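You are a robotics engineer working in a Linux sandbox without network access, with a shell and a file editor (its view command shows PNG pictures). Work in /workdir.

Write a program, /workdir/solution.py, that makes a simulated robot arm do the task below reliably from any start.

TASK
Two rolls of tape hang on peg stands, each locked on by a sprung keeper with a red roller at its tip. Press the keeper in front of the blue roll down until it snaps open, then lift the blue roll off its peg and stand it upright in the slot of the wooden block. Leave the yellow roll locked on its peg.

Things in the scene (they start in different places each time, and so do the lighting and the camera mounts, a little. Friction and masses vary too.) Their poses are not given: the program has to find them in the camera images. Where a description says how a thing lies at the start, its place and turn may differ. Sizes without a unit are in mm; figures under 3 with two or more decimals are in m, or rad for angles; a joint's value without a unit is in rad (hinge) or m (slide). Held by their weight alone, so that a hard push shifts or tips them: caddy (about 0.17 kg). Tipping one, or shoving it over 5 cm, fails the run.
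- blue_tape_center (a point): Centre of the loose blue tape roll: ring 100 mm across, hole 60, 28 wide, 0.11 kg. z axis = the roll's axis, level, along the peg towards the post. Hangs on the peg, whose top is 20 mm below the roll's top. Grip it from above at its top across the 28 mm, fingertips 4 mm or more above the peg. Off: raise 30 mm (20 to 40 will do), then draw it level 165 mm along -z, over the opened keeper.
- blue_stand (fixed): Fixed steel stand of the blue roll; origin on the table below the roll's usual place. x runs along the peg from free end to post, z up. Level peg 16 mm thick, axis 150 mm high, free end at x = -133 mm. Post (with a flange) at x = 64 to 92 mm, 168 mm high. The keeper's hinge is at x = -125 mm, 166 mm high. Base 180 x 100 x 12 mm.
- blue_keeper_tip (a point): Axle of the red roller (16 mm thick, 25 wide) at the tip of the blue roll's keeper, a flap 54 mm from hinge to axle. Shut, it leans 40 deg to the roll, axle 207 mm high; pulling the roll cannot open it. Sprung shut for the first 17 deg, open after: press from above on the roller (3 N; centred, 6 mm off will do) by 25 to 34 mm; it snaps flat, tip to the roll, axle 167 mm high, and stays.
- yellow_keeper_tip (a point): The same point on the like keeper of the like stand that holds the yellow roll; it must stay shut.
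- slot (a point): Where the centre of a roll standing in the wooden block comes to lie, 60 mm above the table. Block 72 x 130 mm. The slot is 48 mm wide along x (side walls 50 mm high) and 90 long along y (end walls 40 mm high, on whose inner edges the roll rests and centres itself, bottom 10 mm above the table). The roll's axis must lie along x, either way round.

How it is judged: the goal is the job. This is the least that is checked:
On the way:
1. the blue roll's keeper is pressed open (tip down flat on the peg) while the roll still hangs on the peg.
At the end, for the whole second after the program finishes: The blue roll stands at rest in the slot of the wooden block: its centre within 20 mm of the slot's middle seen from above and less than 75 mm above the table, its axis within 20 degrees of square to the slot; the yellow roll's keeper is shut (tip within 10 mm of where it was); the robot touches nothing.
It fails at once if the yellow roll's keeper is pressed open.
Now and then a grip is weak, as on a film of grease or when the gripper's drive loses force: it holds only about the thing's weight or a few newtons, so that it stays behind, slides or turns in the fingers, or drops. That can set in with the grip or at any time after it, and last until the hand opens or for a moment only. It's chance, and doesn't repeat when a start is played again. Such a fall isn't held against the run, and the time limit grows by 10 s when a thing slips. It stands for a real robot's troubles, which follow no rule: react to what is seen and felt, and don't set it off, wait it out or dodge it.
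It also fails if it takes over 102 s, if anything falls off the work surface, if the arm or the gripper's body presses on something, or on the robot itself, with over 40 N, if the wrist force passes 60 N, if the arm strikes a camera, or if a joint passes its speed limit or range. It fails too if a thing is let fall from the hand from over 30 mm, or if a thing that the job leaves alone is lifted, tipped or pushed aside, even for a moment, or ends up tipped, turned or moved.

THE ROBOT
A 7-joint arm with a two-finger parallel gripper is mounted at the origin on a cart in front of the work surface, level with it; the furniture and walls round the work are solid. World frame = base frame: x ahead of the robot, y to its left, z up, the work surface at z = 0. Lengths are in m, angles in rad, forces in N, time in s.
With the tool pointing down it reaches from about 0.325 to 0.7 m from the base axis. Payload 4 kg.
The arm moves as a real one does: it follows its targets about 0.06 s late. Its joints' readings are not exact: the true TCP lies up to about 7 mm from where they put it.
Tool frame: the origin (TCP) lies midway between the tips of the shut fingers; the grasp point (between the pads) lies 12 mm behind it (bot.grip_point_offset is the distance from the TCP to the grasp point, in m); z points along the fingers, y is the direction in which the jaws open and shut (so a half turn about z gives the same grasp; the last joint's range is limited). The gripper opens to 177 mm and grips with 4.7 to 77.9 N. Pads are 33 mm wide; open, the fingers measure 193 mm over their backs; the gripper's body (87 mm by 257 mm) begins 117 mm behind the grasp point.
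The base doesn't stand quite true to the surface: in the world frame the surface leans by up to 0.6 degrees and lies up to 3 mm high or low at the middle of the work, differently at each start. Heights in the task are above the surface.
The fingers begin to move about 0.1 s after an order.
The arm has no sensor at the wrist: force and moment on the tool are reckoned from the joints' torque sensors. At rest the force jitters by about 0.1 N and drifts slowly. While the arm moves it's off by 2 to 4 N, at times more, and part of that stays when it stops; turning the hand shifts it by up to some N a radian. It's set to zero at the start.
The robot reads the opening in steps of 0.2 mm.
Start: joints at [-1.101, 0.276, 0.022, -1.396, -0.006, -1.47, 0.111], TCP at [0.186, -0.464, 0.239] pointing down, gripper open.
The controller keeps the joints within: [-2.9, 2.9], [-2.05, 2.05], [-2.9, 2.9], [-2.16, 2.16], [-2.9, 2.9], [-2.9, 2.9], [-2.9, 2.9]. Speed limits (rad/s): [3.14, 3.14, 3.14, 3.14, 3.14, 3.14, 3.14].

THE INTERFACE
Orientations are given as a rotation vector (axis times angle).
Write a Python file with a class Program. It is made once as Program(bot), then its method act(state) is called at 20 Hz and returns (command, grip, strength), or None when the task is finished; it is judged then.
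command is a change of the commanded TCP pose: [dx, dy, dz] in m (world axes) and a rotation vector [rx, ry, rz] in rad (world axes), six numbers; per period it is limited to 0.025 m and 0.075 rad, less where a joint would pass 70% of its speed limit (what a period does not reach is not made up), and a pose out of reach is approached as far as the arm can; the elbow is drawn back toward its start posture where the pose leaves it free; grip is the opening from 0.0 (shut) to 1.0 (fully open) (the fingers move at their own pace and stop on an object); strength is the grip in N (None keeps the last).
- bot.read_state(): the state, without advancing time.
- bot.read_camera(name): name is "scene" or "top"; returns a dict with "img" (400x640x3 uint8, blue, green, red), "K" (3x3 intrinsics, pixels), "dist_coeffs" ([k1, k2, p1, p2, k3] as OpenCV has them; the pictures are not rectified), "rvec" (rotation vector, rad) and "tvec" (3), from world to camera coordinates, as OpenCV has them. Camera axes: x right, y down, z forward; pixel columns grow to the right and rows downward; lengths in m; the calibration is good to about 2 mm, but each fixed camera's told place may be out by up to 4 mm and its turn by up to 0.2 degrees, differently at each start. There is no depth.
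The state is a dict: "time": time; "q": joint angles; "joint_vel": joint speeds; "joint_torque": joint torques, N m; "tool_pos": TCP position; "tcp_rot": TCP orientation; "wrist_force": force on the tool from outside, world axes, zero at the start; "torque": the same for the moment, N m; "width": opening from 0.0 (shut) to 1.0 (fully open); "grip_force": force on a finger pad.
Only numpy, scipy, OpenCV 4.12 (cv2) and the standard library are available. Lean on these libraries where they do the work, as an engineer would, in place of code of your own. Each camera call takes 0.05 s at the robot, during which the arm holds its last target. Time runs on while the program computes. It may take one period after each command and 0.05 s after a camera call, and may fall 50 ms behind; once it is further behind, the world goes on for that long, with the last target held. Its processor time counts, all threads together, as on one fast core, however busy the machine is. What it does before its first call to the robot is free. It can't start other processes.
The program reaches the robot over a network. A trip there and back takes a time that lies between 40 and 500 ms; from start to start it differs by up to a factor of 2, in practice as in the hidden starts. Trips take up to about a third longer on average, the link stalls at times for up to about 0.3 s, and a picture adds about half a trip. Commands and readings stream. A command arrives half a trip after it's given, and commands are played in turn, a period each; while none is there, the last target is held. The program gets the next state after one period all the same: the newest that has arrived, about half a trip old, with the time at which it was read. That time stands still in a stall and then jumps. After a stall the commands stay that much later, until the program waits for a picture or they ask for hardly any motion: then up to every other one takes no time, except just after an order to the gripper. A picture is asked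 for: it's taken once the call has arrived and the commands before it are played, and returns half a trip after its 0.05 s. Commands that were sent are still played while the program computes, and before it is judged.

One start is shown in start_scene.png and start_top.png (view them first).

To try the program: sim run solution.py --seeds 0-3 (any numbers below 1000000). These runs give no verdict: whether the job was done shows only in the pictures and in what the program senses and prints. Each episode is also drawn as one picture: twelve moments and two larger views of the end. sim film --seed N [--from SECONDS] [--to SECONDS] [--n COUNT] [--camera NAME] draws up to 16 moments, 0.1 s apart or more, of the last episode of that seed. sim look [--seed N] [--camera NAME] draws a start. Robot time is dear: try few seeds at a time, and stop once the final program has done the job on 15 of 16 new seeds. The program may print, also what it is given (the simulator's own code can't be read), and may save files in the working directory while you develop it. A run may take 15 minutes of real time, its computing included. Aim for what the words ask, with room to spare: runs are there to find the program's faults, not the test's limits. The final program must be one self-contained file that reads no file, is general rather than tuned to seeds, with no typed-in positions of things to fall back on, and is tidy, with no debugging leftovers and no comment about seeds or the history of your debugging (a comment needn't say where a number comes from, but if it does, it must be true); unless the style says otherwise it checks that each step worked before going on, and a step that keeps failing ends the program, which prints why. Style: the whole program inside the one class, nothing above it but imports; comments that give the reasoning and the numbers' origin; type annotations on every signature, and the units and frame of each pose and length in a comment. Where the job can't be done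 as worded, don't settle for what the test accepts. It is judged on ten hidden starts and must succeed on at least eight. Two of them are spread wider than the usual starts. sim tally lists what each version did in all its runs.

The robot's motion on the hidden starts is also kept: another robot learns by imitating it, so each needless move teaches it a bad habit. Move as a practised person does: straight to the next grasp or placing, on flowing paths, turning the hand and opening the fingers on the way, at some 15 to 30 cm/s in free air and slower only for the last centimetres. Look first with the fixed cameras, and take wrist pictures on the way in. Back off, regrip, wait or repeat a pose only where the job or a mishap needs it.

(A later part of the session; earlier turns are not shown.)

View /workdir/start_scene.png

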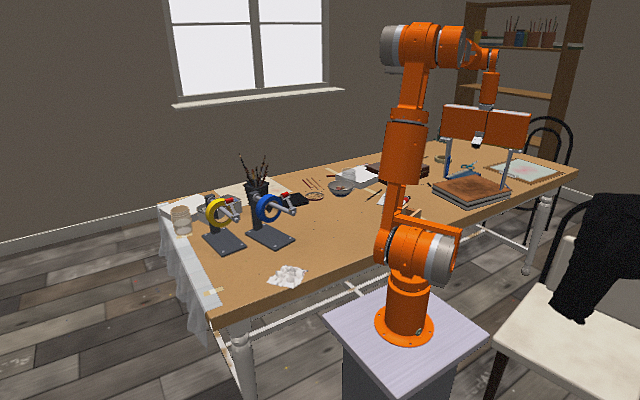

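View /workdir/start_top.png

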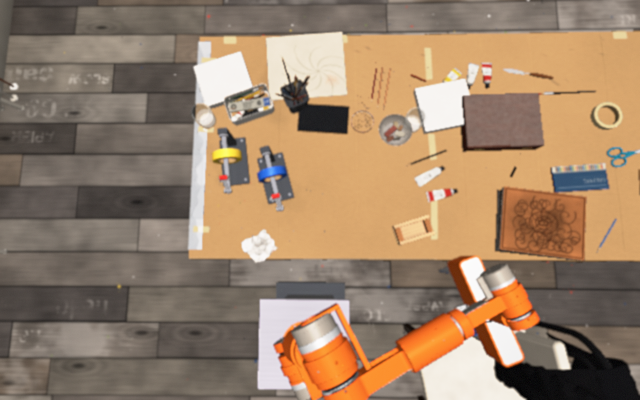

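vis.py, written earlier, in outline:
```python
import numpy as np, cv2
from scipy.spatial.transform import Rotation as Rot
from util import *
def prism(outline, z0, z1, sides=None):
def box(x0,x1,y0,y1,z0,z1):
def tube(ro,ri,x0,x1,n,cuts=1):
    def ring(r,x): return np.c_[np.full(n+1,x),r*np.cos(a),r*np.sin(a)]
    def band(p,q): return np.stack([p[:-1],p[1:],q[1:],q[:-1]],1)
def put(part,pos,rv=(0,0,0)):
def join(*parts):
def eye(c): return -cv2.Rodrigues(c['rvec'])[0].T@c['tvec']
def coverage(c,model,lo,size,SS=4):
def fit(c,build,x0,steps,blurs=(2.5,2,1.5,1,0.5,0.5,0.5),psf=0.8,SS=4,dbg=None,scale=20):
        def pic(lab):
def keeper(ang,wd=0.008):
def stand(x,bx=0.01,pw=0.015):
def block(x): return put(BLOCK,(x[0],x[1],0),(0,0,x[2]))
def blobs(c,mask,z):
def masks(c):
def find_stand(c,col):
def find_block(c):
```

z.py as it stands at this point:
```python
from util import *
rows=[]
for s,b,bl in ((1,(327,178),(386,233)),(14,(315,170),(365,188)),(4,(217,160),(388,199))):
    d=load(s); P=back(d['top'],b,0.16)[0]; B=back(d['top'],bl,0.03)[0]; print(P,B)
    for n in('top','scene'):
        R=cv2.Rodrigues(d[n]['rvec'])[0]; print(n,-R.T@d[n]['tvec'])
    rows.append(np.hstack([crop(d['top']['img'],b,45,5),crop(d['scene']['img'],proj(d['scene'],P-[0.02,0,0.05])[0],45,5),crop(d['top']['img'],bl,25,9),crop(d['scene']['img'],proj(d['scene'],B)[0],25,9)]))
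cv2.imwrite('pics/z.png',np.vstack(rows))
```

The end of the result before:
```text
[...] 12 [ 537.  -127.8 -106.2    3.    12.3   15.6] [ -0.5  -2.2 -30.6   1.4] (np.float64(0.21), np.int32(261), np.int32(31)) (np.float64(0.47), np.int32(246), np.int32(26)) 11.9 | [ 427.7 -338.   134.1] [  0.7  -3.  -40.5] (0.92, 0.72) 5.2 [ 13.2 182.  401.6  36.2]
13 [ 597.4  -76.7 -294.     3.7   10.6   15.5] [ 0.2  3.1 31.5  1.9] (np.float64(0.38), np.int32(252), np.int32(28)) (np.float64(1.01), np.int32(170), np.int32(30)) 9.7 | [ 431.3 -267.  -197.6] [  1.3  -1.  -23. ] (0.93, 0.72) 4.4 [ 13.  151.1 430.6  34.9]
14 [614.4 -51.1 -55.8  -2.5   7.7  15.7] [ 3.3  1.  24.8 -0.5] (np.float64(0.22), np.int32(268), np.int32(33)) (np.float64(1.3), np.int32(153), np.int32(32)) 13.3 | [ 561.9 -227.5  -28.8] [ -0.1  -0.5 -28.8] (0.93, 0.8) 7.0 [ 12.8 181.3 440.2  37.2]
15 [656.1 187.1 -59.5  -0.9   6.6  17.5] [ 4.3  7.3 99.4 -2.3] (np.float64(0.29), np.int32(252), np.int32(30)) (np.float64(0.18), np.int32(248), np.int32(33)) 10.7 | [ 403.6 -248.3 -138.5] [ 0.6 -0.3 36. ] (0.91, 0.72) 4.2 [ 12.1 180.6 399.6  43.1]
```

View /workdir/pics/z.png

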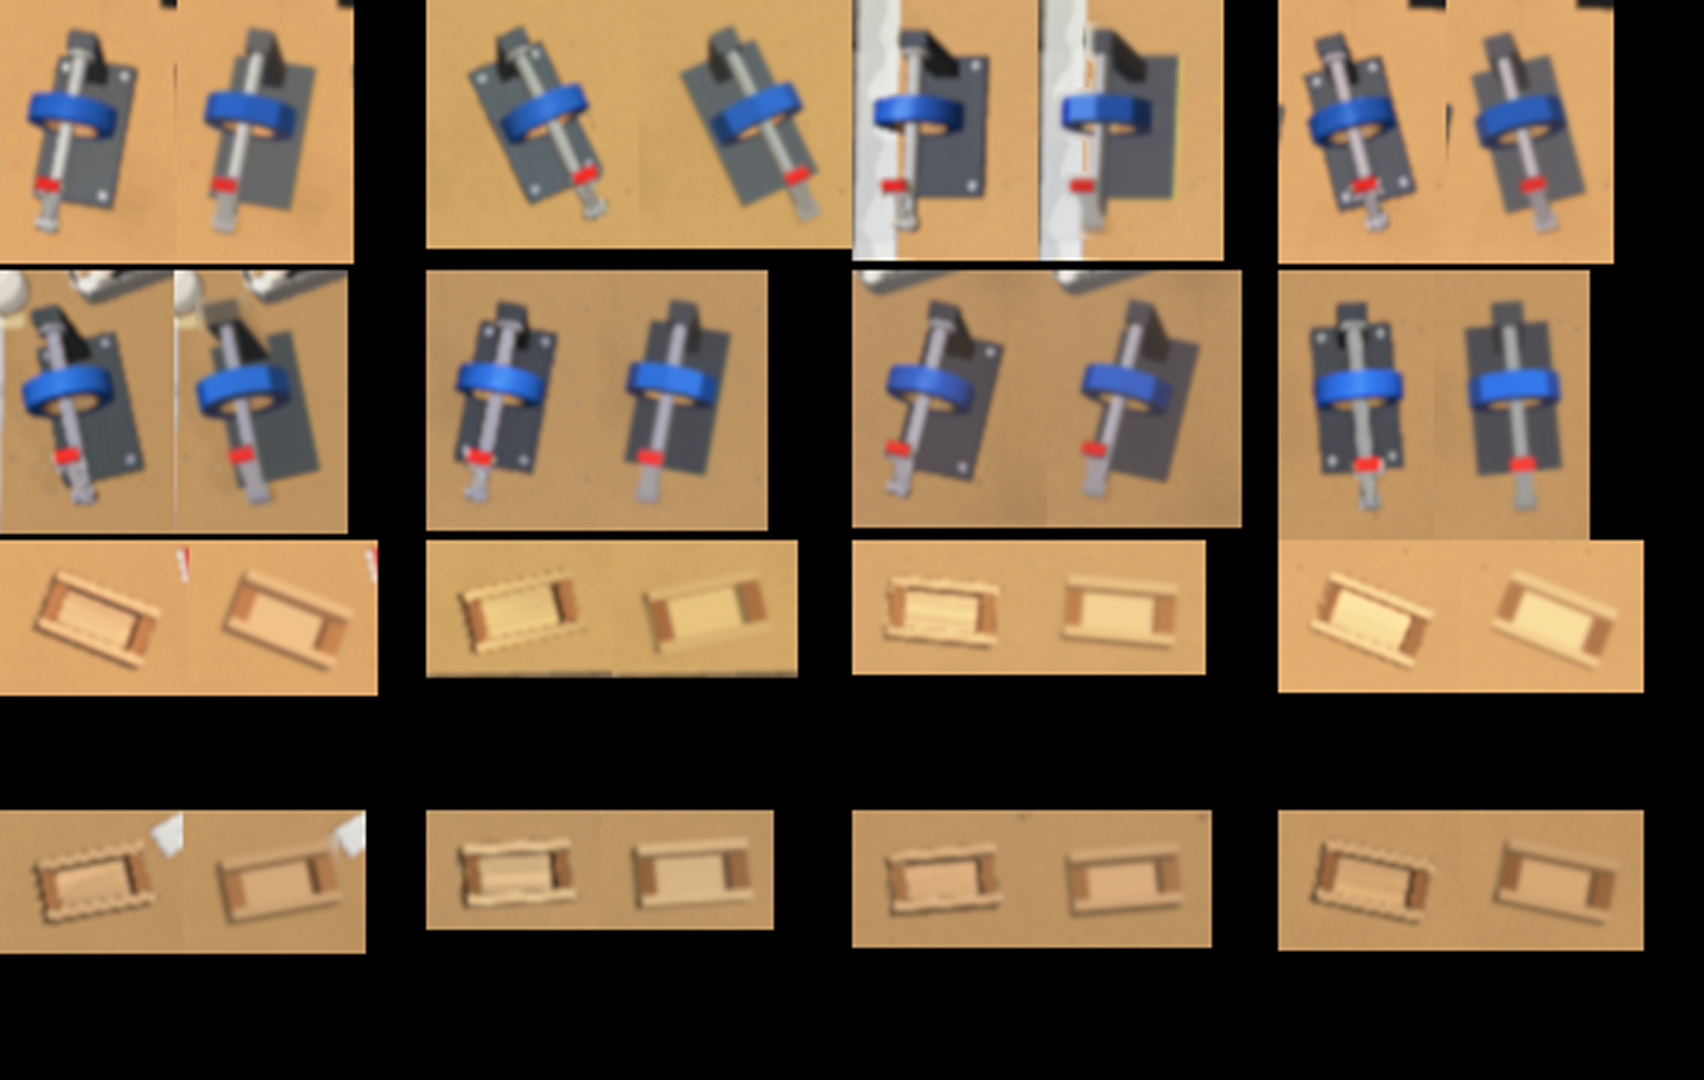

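```bash
cd /workdir; cat > v2.py <<'E'
from vis import *
import time
def plan(c,z,px,x0,y0,nx,ny):
    R=cv2.Rodrigues(c['rvec'])[0]; H=np.c_[R[:,0]*px,R[:,1]*px,R@[x0,y0,z]+c['tvec']]
    m=cv2.initUndistortRectifyMap(c['K'],c['dist_coeffs'],np.linalg.inv(H),np.eye(3),(nx,ny),cv2.CV_32FC1)
    return cv2.remap(c['img'],*m,cv2.INTER_LINEAR)
def find_block2(c,wl=0.25,ws=0.0):
    px=.004; im=plan(c,.04,px,0.05,-.8,200,400)
    L=np.log(im+10.,dtype=np.float32)-np.log(cv2.medianBlur(im,61)+10.,dtype=np.float32)
    f=np.dstack([L[...,2]-L[...,1],-wl*L[...,1]])
    u,v=np.meshgrid(*[np.arange(-20,21)*px]*2); out=[]
    for a in np.radians(np.arange(-90,90,12)):
        x=abs(u*np.cos(a)+v*np.sin(a)); y=abs(-u*np.sin(a)+v*np.cos(a))
        t=cv2.GaussianBlur((((x<.024)&(y>.045)&(y<.065))-.3*((x<.024)&(y<.045))).astype(np.float32),(0,0),.8)
        m=((x<.04)&(y<.07)).astype(np.float32)
        cc=cv2.filter2D(f.sum(2),-1,t)/np.sqrt(2*(t*t).sum()); e=cv2.filter2D((f*f).sum(2),-1,m)
        out.append(cc/np.sqrt(e+0.3))
    out=np.array(out); k,i,j=np.unravel_index(out.argmax(),out.shape); b2=out.max(0); b2[max(i-12,0):i+12,max(j-12,0):j+12]=0
    ii,jj=np.unravel_index(b2.argmax(),b2.shape)
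    return np.array([.05+j*px,-.8+i*px,np.radians(k*12-90)]),np.round([out.max(),b2.max(),.05+jj*px,-.8+ii*px],2)
def rbox(hx,hy,r,z0,z1):
    return join(box(-hx,hx,-hy+r,hy-r,z0,z1))[0],None
def slab(hx,hy,r,z):
    a=np.linspace(0,np.pi/2,4); xs=hx-r+r*np.cos(a); ys=hy-r+r*np.sin(a); xs=np.r_[xs[::-1],xs]; ys=np.r_[-ys[::-1],ys]
    Rr=np.c_[xs,ys,np.full(8,z)]; Lf=Rr*[-1,1,1]
    return np.stack([Lf[:-1],Rr[:-1],Rr[1:],Lf[1:]],1),np.zeros(7,int)
def hand(st,x,z=.21,hx=.024,hy=.124,rim=.004,r=.008):
    R=Rot.from_rotvec(st['tcp_rot'])*Rot.from_rotvec([np.pi,0,0])
    m=join(box(-hx-rim,hx+rim,-hy-rim,hy+rim,.129,z-.002),slab(hx,hy,r,z))
    return put(m,st['tool_pos']+[x[0],x[1],0],(Rot.from_rotvec([0,0,x[2]])*R).as_rotvec())
if __name__=='__main__':
    cv2.setNumThreads(1); np.set_printoptions(precision=2,suppress=True,linewidth=200); D=[]
    for s in range(16):
        d=load(s); c=d['top']; t0=time.process_time(); b,i=find_block2(c); t=time.process_time()-t0
        x,r=fit(c,lambda x:hand(d['state'],x,*x[3:]),[0,0,0,.21,.024,.124],[.0015,.0015,.012,.003,.001,.001],blurs=(3,3,2,2,1,1,.5,.5,.5,.5),dbg=D)
        print(s,b,i,'%.2f'%t,x*1000,r)
    log,pics=pickle.load(open('data/e1_96747459.pkl','rb')); D=D[:3]
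    for a in pics:
        x,r=fit(a['top'],lambda x:hand(a['state'],x,*x[3:]),[0,0,0,.21,.024,.124],[.0015,.0015,.012,.003,.001,.001],blurs=(3,3,2,2,1,1,.5,.5,.5,.5),dbg=D); print(a['tag'],x*1000,r)
    sheet(D,'pics/z.png',2,4)
E
export OMP_NUM_THREADS=1 OPENBLAS_NUM_THREADS=1; python3 v2.py
```

View /workdir/pics/z.png

```text
0 [ 0.45 -0.34 -0.31] [ 0.72  0.52  0.66 -0.54] 0.20 [ -6.14  -7.37  -6.19 224.14  22.48 127.61] 38.544589674284005
1 [ 0.36 -0.3   0.1 ] [ 0.82  0.53  0.35 -0.2 ] 0.21 [-10.59  -2.99  -4.63 223.74  22.26 127.78] 43.163206291944256
2 [ 0.43 -0.21 -0.1 ] [ 0.69  0.52  0.64 -0.6 ] 0.19 [ -5.67  -2.33  -5.79 229.83  18.38 126.01] 39.8524805207398
3 [ 0.39 -0.17 -0.31] [ 0.62  0.52  0.64 -0.72] 0.19 [ -8.28 -10.08  -1.66 221.7   20.57 128.48] 46.17424806878528
4 [ 0.52 -0.32  0.1 ] [0.76 0.53 0.11 0.04] 0.17 [-11.54  -4.34  -7.78 219.24  24.26 128.93] 46.29599981869702
5 [ 0.41 -0.32  0.1 ] [0.74 0.55 0.11 0.04] 0.18 [ -8.95  -5.67  -6.83 219.6   21.93 128.69] 52.07813269484692
6 [ 0.55 -0.27  0.1 ] [0.72 0.53 0.13 0.02] 0.18 [ -8.32  -3.54  -0.84 226.74  18.48 126.97] 42.8836709532681
7 [ 0.43 -0.3  -0.31] [ 0.75  0.54  0.07 -0.56] 0.19 [ -9.01  -6.7   -1.58 225.8   20.65 127.1 ] 50.82111052808217
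8 [ 0.39 -0.18  0.31] [0.85 0.56 0.11 0.04] 0.18 [ -8.07 -12.47  -2.39 220.68  23.5  128.85] 45.165983033468
9 [ 0.48 -0.28 -0.1 ] [0.7  0.55 0.11 0.04] 0.16 [ -5.6   -7.13  -6.23 221.94  21.69 128.8 ] 48.36624677923433
10 [ 0.43 -0.38 -0.31] [ 0.75  0.54  0.63 -0.6 ] 0.17 [ -8.19  -1.53  -5.2  227.78  18.73 126.09] 46.646355329830364
11 [ 0.44 -0.24  0.31] [ 0.8   0.53  0.48 -0.34] 0.18 [-12.57  -6.02  -3.2  228.5   19.89 126.23] 37.74213487643684
12 [ 0.43 -0.33  0.1 ] [0.8  0.58 0.11 0.04] 0.16 [ -9.24  -2.56  -6.04 224.09  20.65 127.33] 49.70928027798092
13 [ 0.43 -0.26 -0.1 ] [0.76 0.54 0.13 0.03] 0.15 [ -3.97  -2.59  -4.44 226.5   19.33 126.99] 47.069194254301266
14 [ 0.56 -0.23 -0.1 ] [ 0.72  0.53  0.64 -0.6 ] 0.15 [ -8.85  -2.21  -1.03 225.51  20.14 127.16] 49.39870759708885
15 [ 0.4  -0.24 -0.1 ] [ 0.72  0.53  0.33 -0.31] 0.15 [ -6.46  -5.02  -3.72 222.45  21.49 128.44] 46.683871609039535
start [ -8.89  -3.37  -1.55 223.76  21.03 127.8 ] 49.30532233991672
mid [  0.87  -8.71  -5.87 195.01  25.22 132.5 ] 55.26500397682132
hover [  5.17  -0.97  -7.76 209.85  24.75 130.54] 48.91895436940547
pressed [  4.34   0.23   1.37 209.    23.75 130.3 ] 47.897931431756845
overroll [-17.34  -4.73  49.07 227.91  20.86 108.93] 52.607688612432305
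grip [-14.1   -3.34  15.7  211.69  21.78 109.74] 51.8739420611412
off [  6.67   1.29  -2.64 174.84  25.19 134.46] 47.44763891161571
overslot [  6.98  10.97 -13.4  198.01   5.38 131.12] 42.887872327791364
end [  8.3   12.35 -15.28 195.35   4.53 132.33] 40.89913451953944
```

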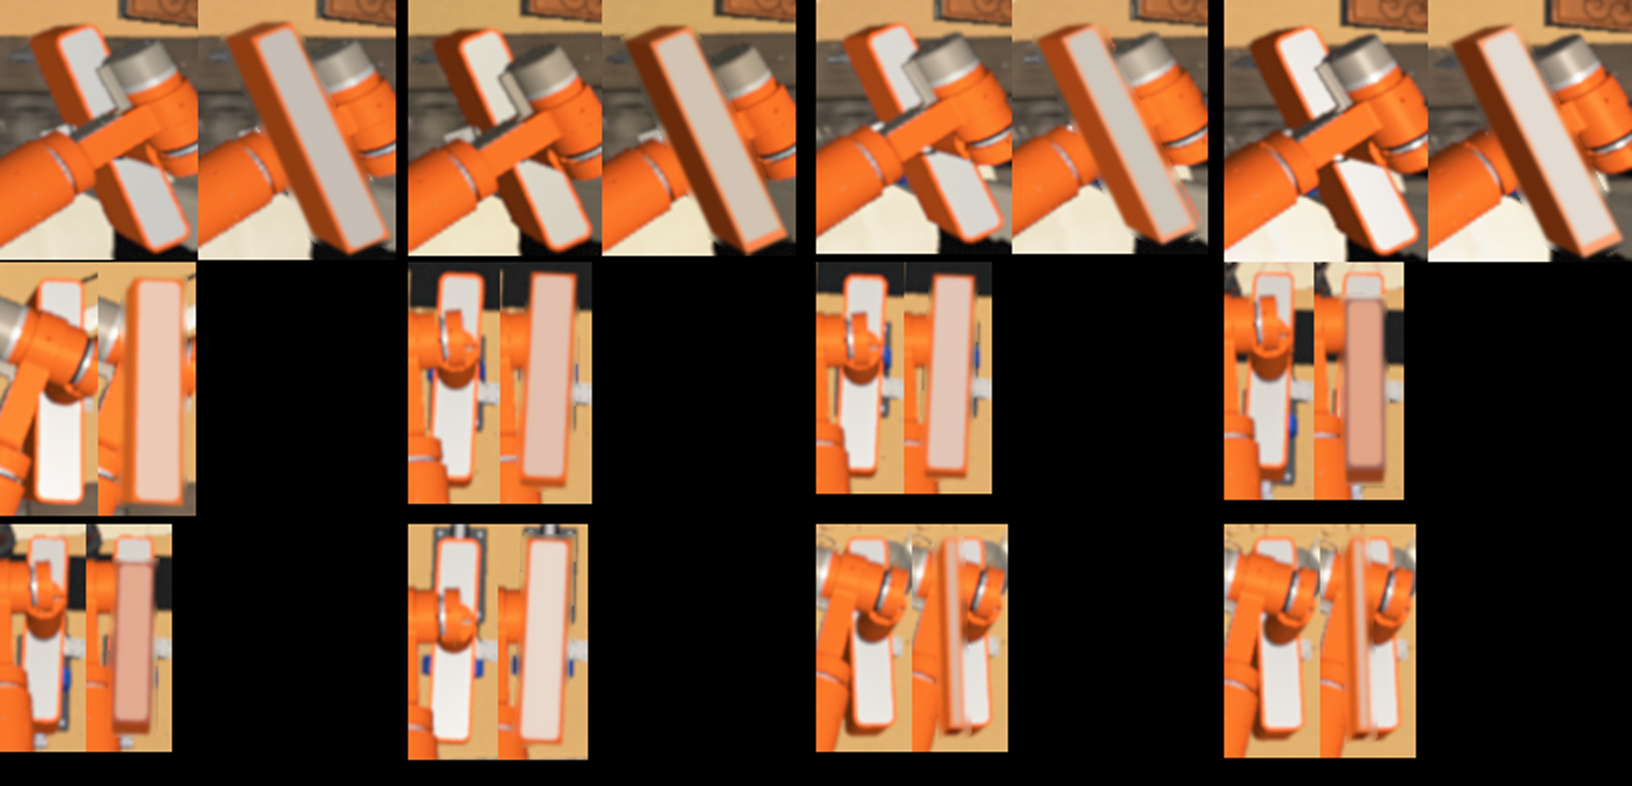

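```bash
cd /workdir; cat > v3.py <<'E'
from v2 import *
def plate_view(c,st,h,px=.001,nx=120,ny=320):
    T=Rot.from_rotvec(st['tcp_rot']).as_matrix(); o=st['tool_pos']+T@[-(nx-1)/2*px,-(ny-1)/2*px,-h]
    R=cv2.Rodrigues(c['rvec'])[0]; H=np.c_[R@T[:,0]*px,R@T[:,1]*px,R@o+c['tvec']]
    m=cv2.initUndistortRectifyMap(c['K'],c['dist_coeffs'],np.linalg.inv(H),np.eye(3),(nx,ny),cv2.CV_32FC1)
    return cv2.remap(c['img'].astype(np.float32),*m,cv2.INTER_CUBIC),T
def edges(v):
    f=cv2.GaussianBlur(v[...,0]-v[...,2],(0,0),1); gy,gx=np.gradient(f); white=cv2.dilate((v.min(2)>150).astype(np.uint8),np.ones((7,7)))
    def pk(p,a,b):
        i=a+np.argmax(p[a:b]); return i+0.5*(p[i-1]-p[i+1])/(p[i-1]-2*p[i]+p[i+1])
    gx*=white; gy*=white
    px=gx[40:280].clip(0).sum(0); mx=(-gx[40:280]).clip(0).sum(0); py=gy[40:80*10,45:75].clip(0).sum(1)
    py=gy[:,45:75].clip(0).sum(1); my=(-gy[:,45:75]).clip(0).sum(1)
    l,r,t,b=pk(px,15,55)-59.5,pk(mx,65,105)-59.5,pk(py,10,55)-159.5,pk(my,265,310)-159.5
    return np.array([(l+r)/2,(t+b)/2,(r-l)/2,(b-t)/2])
if __name__=='__main__':
  np.set_printoptions(precision=1,suppress=True,linewidth=200); D=[]
  for h in (.2,.21,.22):
    A=[]
    for s in range(16):
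        d=load(s); v,T=plate_view(d['top'],d['state'],h); A.append(edges(v))
        if h==.21 and s<4: D.append(v.clip(0,255).astype(np.uint8))
    print(h,np.mean(A,0),np.std(A,0),A[14])
    log,pics=pickle.load(open('data/e1_96747459.pkl','rb'))
    for a in pics:
        v,T=plate_view(a['top'],a['state'],h); e=edges(v); print('  ',a['tag'],e,T[:2,:2]@e[:2])
        if h==.21: D.append(v.clip(0,255).astype(np.uint8))
  sheet(D,'pics/z.png',1.2,13)
E
python3 v3.py
```

View /workdir/pics/z.png

```text
0.2 [ 12.   15.1  23.6 130.2] [2.7 2.2 0.2 0.3] [ 10.   14.5  23.9 130.8]
   start [ 10.   14.4  23.9 130.8] [ -9.6 -14.7]
   mid [ -7.    0.6  24.3 130.6] [ 0.2 -7. ]
   hover [ -0.2   7.2  23.3 130.5] [ 7.2 -0.7]
   pressed [  1.2   5.9  23.  130.1] [6.  0.7]
   overroll [  1.8  10.2  22.8 129.4] [10.3  1.1]
   grip [  0.9   9.4  22.6 129.3] [9.5 0.2]
   off [  1.4   2.2  23.3 130.1] [2.3 1.3]
   overslot [ -5.6   6.7  23.8 129.4] [ 6.7 -5.6]
   end [ -4.9   6.9  23.8 129.9] [ 6.9 -5. ]
0.21 [  8.5  12.4  23.4 129. ] [2.7 2.2 0.2 0.3] [  6.3  11.9  23.6 129.6]
   start [  6.3  11.9  23.6 129.6] [ -8.6 -10.3]
   mid [ -4.8  -0.8  24.  129.3] [-1.1 -4.7]
   hover [ -0.4   4.7  23.  129.1] [ 4.6 -0.7]
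   pressed [  1.    3.5  22.8 128.9] [3.6 0.8]
   overroll [  1.7   6.9  22.6 128.1] [7.  1.2]
   grip [  0.7   6.2  22.3 128.1] [6.3 0.2]
   off [  1.3   0.6  23.1 128.8] [0.7 1.3]
   overslot [ -3.9   4.   23.6 128.3] [ 4.  -3.9]
   end [ -3.1   4.1  23.6 128.8] [ 4.1 -3.1]
0.22 [  4.9   9.8  23.1 127.8] [2.7 2.1 0.2 0.3] [  2.6   9.3  23.4 128.4]
   start [  2.6   9.3  23.4 128.4] [-7.7 -5.9]
   mid [ -2.6  -2.2  23.8 128. ] [-2.4 -2.5]
   hover [ -0.5   2.1  22.8 127.8] [ 2.1 -0.7]
   pressed [  0.9   1.1  22.6 127.6] [1.2 0.8]
   overroll [  1.4   3.5  22.3 126.8] [3.6 1.2]
   grip [  0.5   3.   22.1 126.9] [3.1 0.3]
   off [  1.1  -1.   22.8 127.5] [-0.9  1.2]
   overslot [ -2.1   1.3  23.3 127.1] [ 1.3 -2.1]
   end [ -1.3   1.4  23.4 127.5] [ 1.3 -1.3]
```

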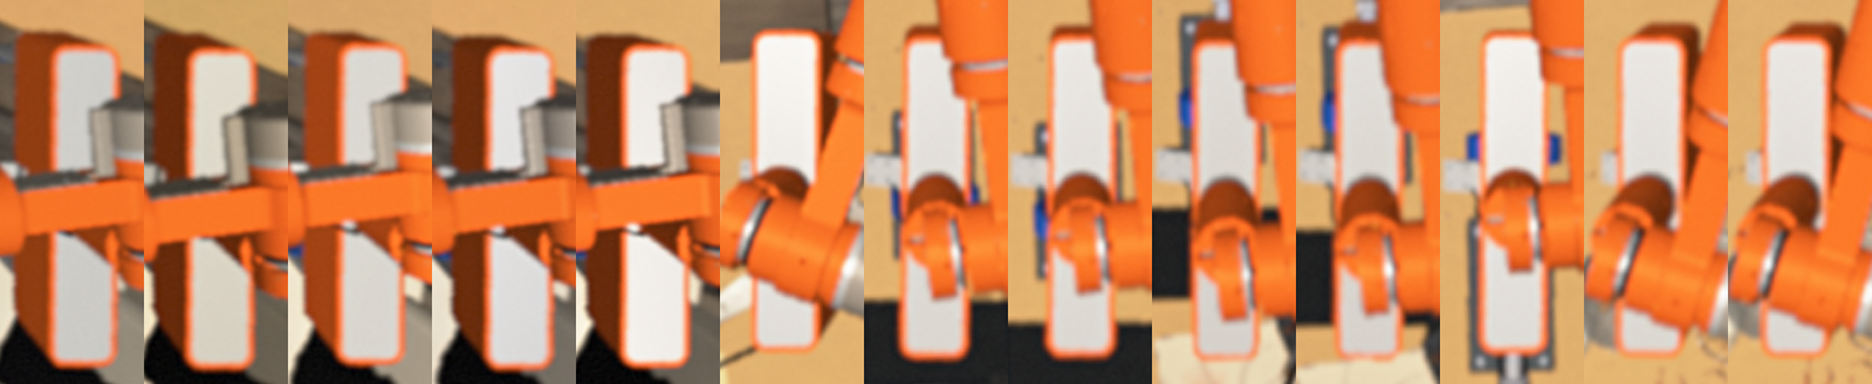

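```bash
cd /workdir; cat > v4.py <<'E'
from v3 import *
log,pics=pickle.load(open('data/e1_96747459.pkl','rb')); D=[]
for a in (pics[0],pics[2],pics[4],pics[6]):
    c=a['scene']; st=a['state']; T=Rot.from_rotvec(st['tcp_rot']).as_matrix(); p=st['tool_pos']
    cc=proj(c,p+[0,0,.12])[0]; k=7; r=65; im=crop(c['img'],cc,r,k); w=st['width']*.177/2
    for b in (box(-.027,.027,-.1285,.1285,-.24,-.129),box(-.0165,.0165,w,w+.008,-.12,0),box(-.0165,.0165,-w-.008,-w,-.12,0)):
        for q in b[0]:
            uv=(proj(c,q@T.T+p)-cc.astype(int)+r+.5)*k
            cv2.polylines(im,[uv.astype(np.int32)],True,(0,255,0),1)
    D.append(im)
sheet(D,'pics/z.png',1,2)
E
python3 v4.py
```

View /workdir/pics/z.png

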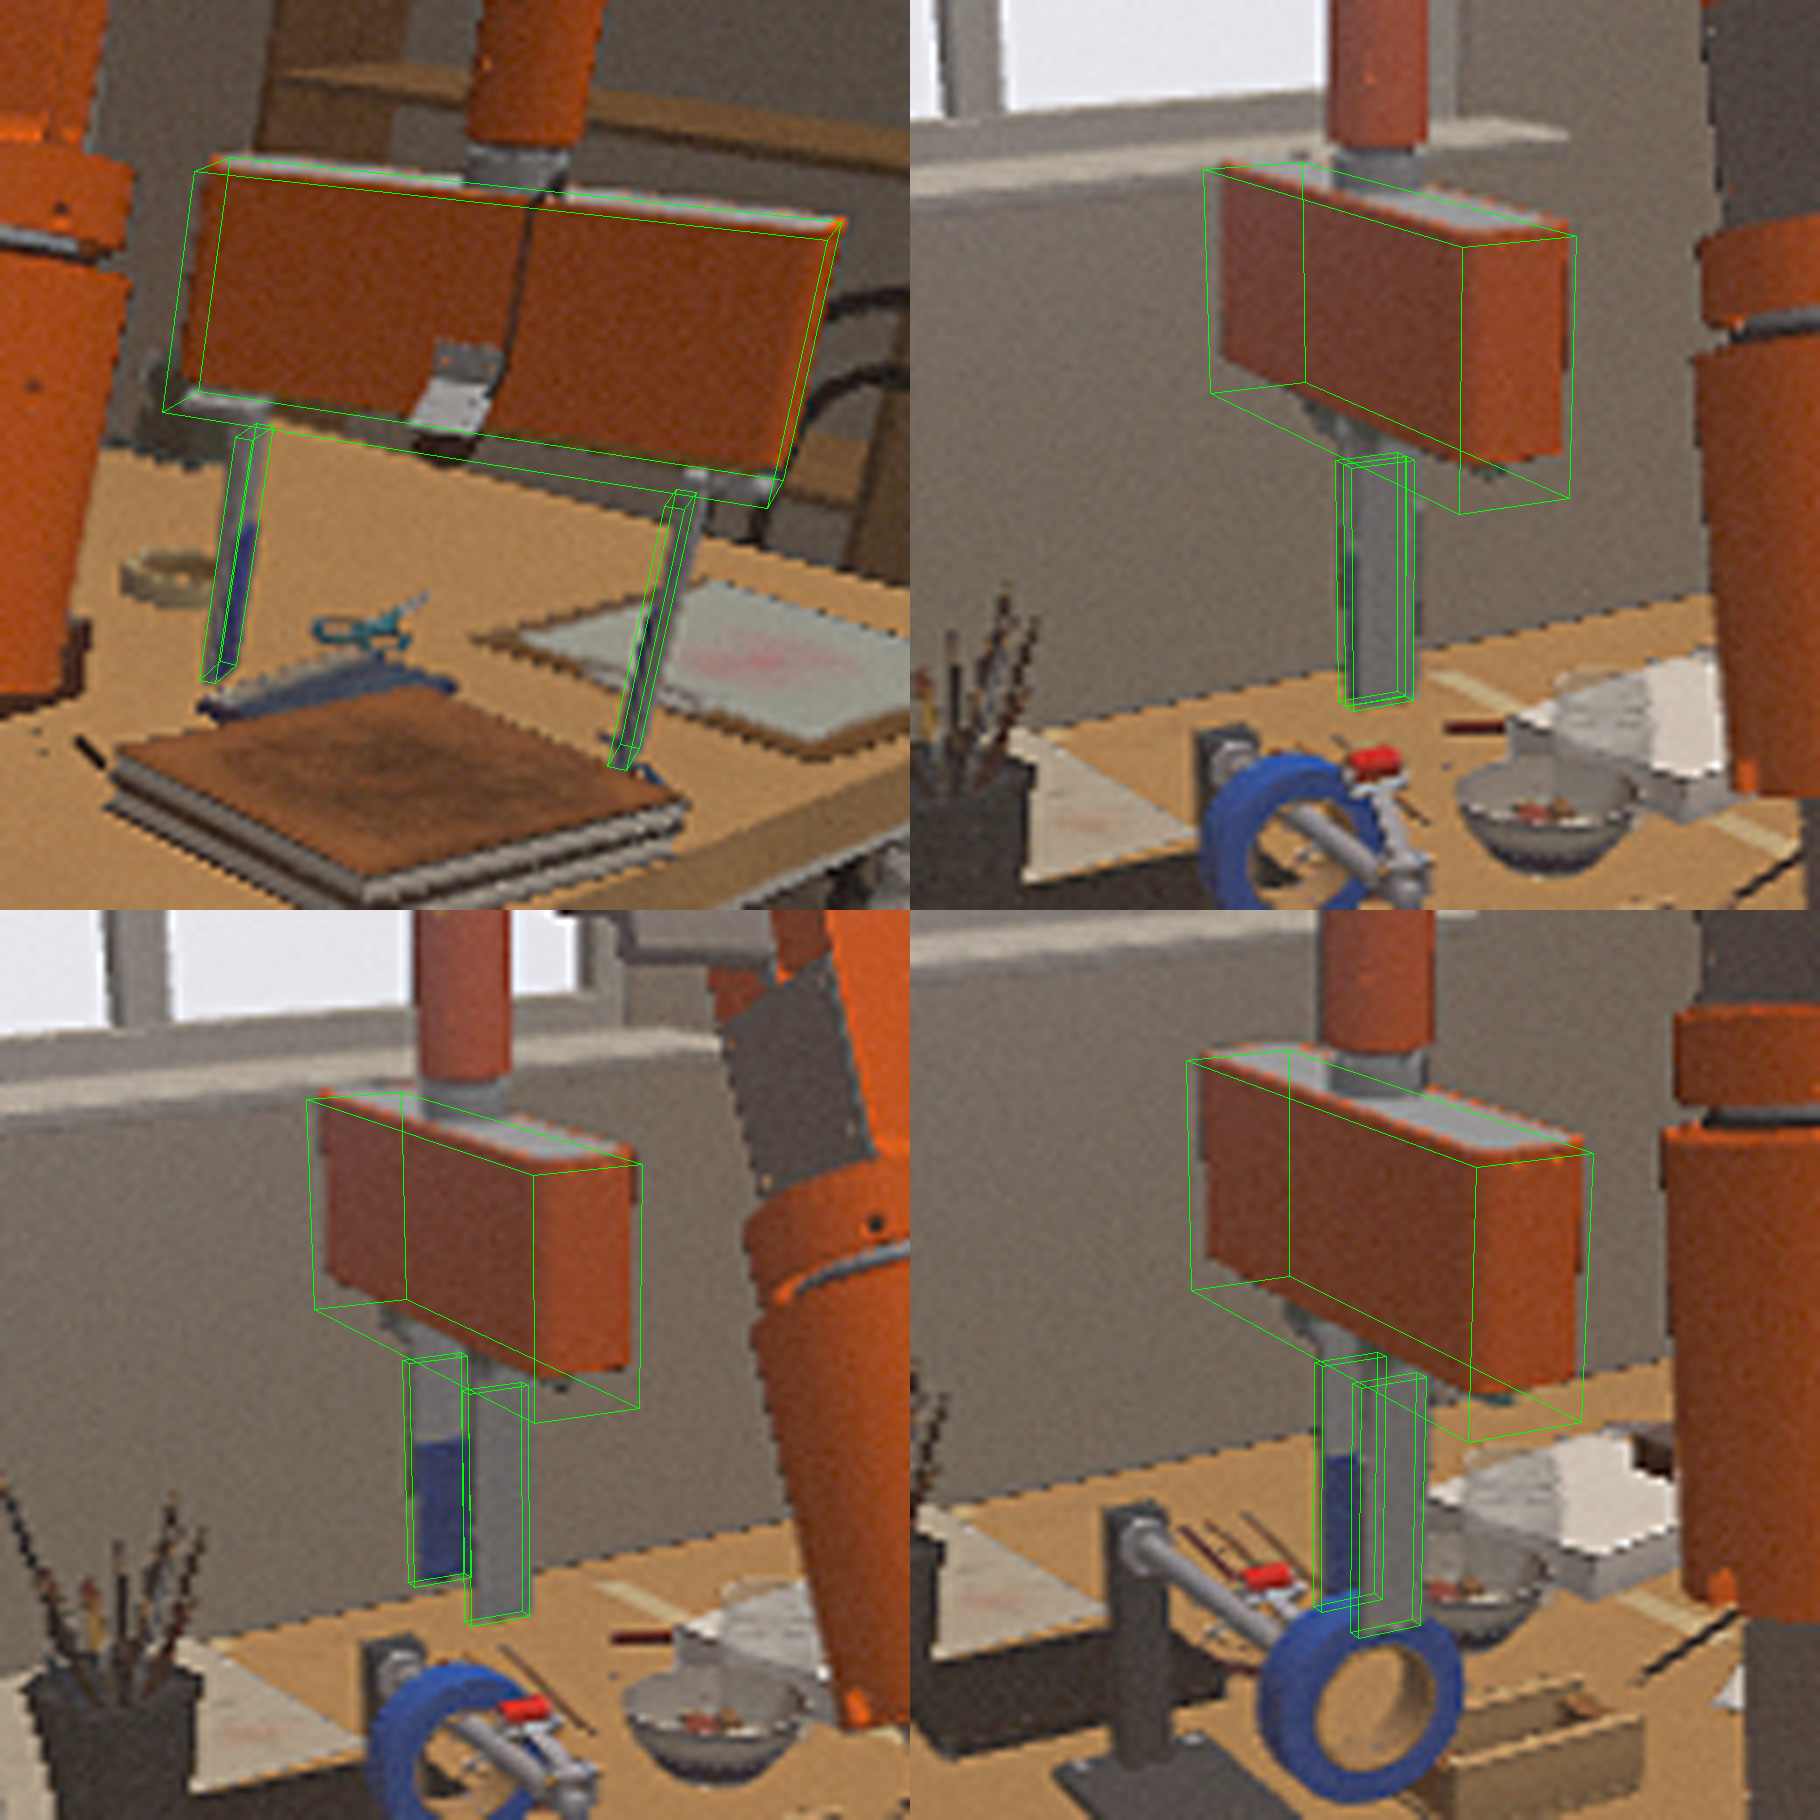

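```bash
cd /workdir; cat > kin.py <<'E'
import numpy as np,pickle
from scipy.spatial.transform import Rotation as Rot
from scipy.optimize import least_squares
log,pics=pickle.load(open('data/e1_96747459.pkl','rb'))
S=[l[1] for l in log]; q=np.array([s['q'] for s in S]); P=np.array([s['tool_pos'] for s in S]); R=Rot.from_rotvec([s['tcp_rot'] for s in S])
np.set_printoptions(precision=4,suppress=True,linewidth=200)
for a in pics: 
    s=a['state']; y=Rot.from_rotvec(s['tcp_rot']).as_matrix()[:,1]; print(a['tag'],s['q'],s['tool_pos'],np.arctan2(y[1],y[0]))
import itertools
best=[]
for sg in itertools.product([1,-1],repeat=6):
    sg=(1,)+sg; M=Rot.identity(len(q[::10]))
    for i in range(7): M=M*Rot.from_rotvec(np.outer(q[::10,i]*sg[i],[0,0,1] if i%2==0 else [0,1,0]))
    E=M.inv()*R[::10]; best.append(((E*E.mean().inv()).magnitude().max(),sg,E.mean().as_rotvec()))
best.sort(key=lambda b:b[0]); print(best[:3]); sg=best[0][1]
Ms=[];M=Rot.identity(len(q))
for i in range(7): M=M*Rot.from_rotvec(np.outer(q[:,i]*sg[i],[0,0,1] if i%2==0 else [0,1,0])); Ms.append(M.as_matrix())
A=np.concatenate([np.tile([[0],[0],[1.]],(len(q),1,1)),Ms[1][:,:,2:],Ms[3][:,:,2:],Ms[5][:,:,2:],Ms[0][:,:,1:2],Ms[2][:,:,1:2],Ms[4][:,:,1:2],Ms[2][:,:,:1],Ms[3][:,:,:1]],2).reshape(len(q)*3,-1)
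for k in (4,9):
    x=np.linalg.lstsq(A[:,:k],P.ravel(),rcond=None)[0]; print(x,np.abs(A[:,:k]@x-P.ravel()).max())
E
python3 kin.py
```

```text
start [-1.1     0.2757  0.0261 -1.4    -0.004  -1.4677  0.1119] [ 0.1882 -0.4624  0.2369] -2.7572246656275814
mid [-0.6343  0.1724  0.2216 -1.4099 -0.0346 -1.5615 -1.918 ] [ 0.3976 -0.2518  0.2817] -0.0684367359606211
hover [-0.1766  0.2933  0.2533 -1.3619 -0.0709 -1.4928 -1.4308] [ 0.5215 -0.0486  0.2414] -0.06832881420522716
pressed [-0.0831  0.3289  0.1232 -1.4601 -0.0387 -1.3515 -1.4604] [ 0.5219 -0.0487  0.1867] -0.06858972733856804
overroll [-0.0923  0.5092  0.1578 -1.0936 -0.0748 -1.541  -1.4543] [ 0.6053 -0.0543  0.2217] -0.06880760459461388
grip [-0.0667  0.5292  0.1075 -1.2053 -0.0529 -1.4074 -1.4675] [ 0.605  -0.0541  0.1685] -0.06862772855001881
off [ 0.0164  0.1643  0.0039 -1.6454  0.0013 -1.3287 -1.4824] [ 0.4405 -0.0434  0.1987] -0.06854299808382992
overslot [-0.3201  0.5293  0.021  -1.2009 -0.0076 -1.4087 -1.868 ] [ 0.5558 -0.2309  0.1719] -0.003589892836473223
end [-0.3539  0.5125  0.0789 -1.1709 -0.0359 -1.4573 -1.8482] [ 0.5556 -0.2309  0.1918] -0.0036614683727128577
[(np.float64(1.2421648899329008e-15), (1, 1, 1, -1, 1, -1, 1), array([-0.    ,  0.    ,  3.1416])), (np.float64(0.08537063380813185), (1, -1, 1, 1, 1, 1, 1), array([-0.0042, -0.0114,  3.1416])), (np.float64(0.1174440486233039), (1, 1, 1, -1, -1, -1, 1), array([ 0.0924, -0.0091,  3.1328]))]
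[-2.4966  0.5216  0.366  -2.2708] 0.07958665457276981
[ 0.2339  0.4486  0.3753  0.3888  0.0656 -0.0658 -0.0527  0.     -0.    ] 1.9984014443252818e-15
```

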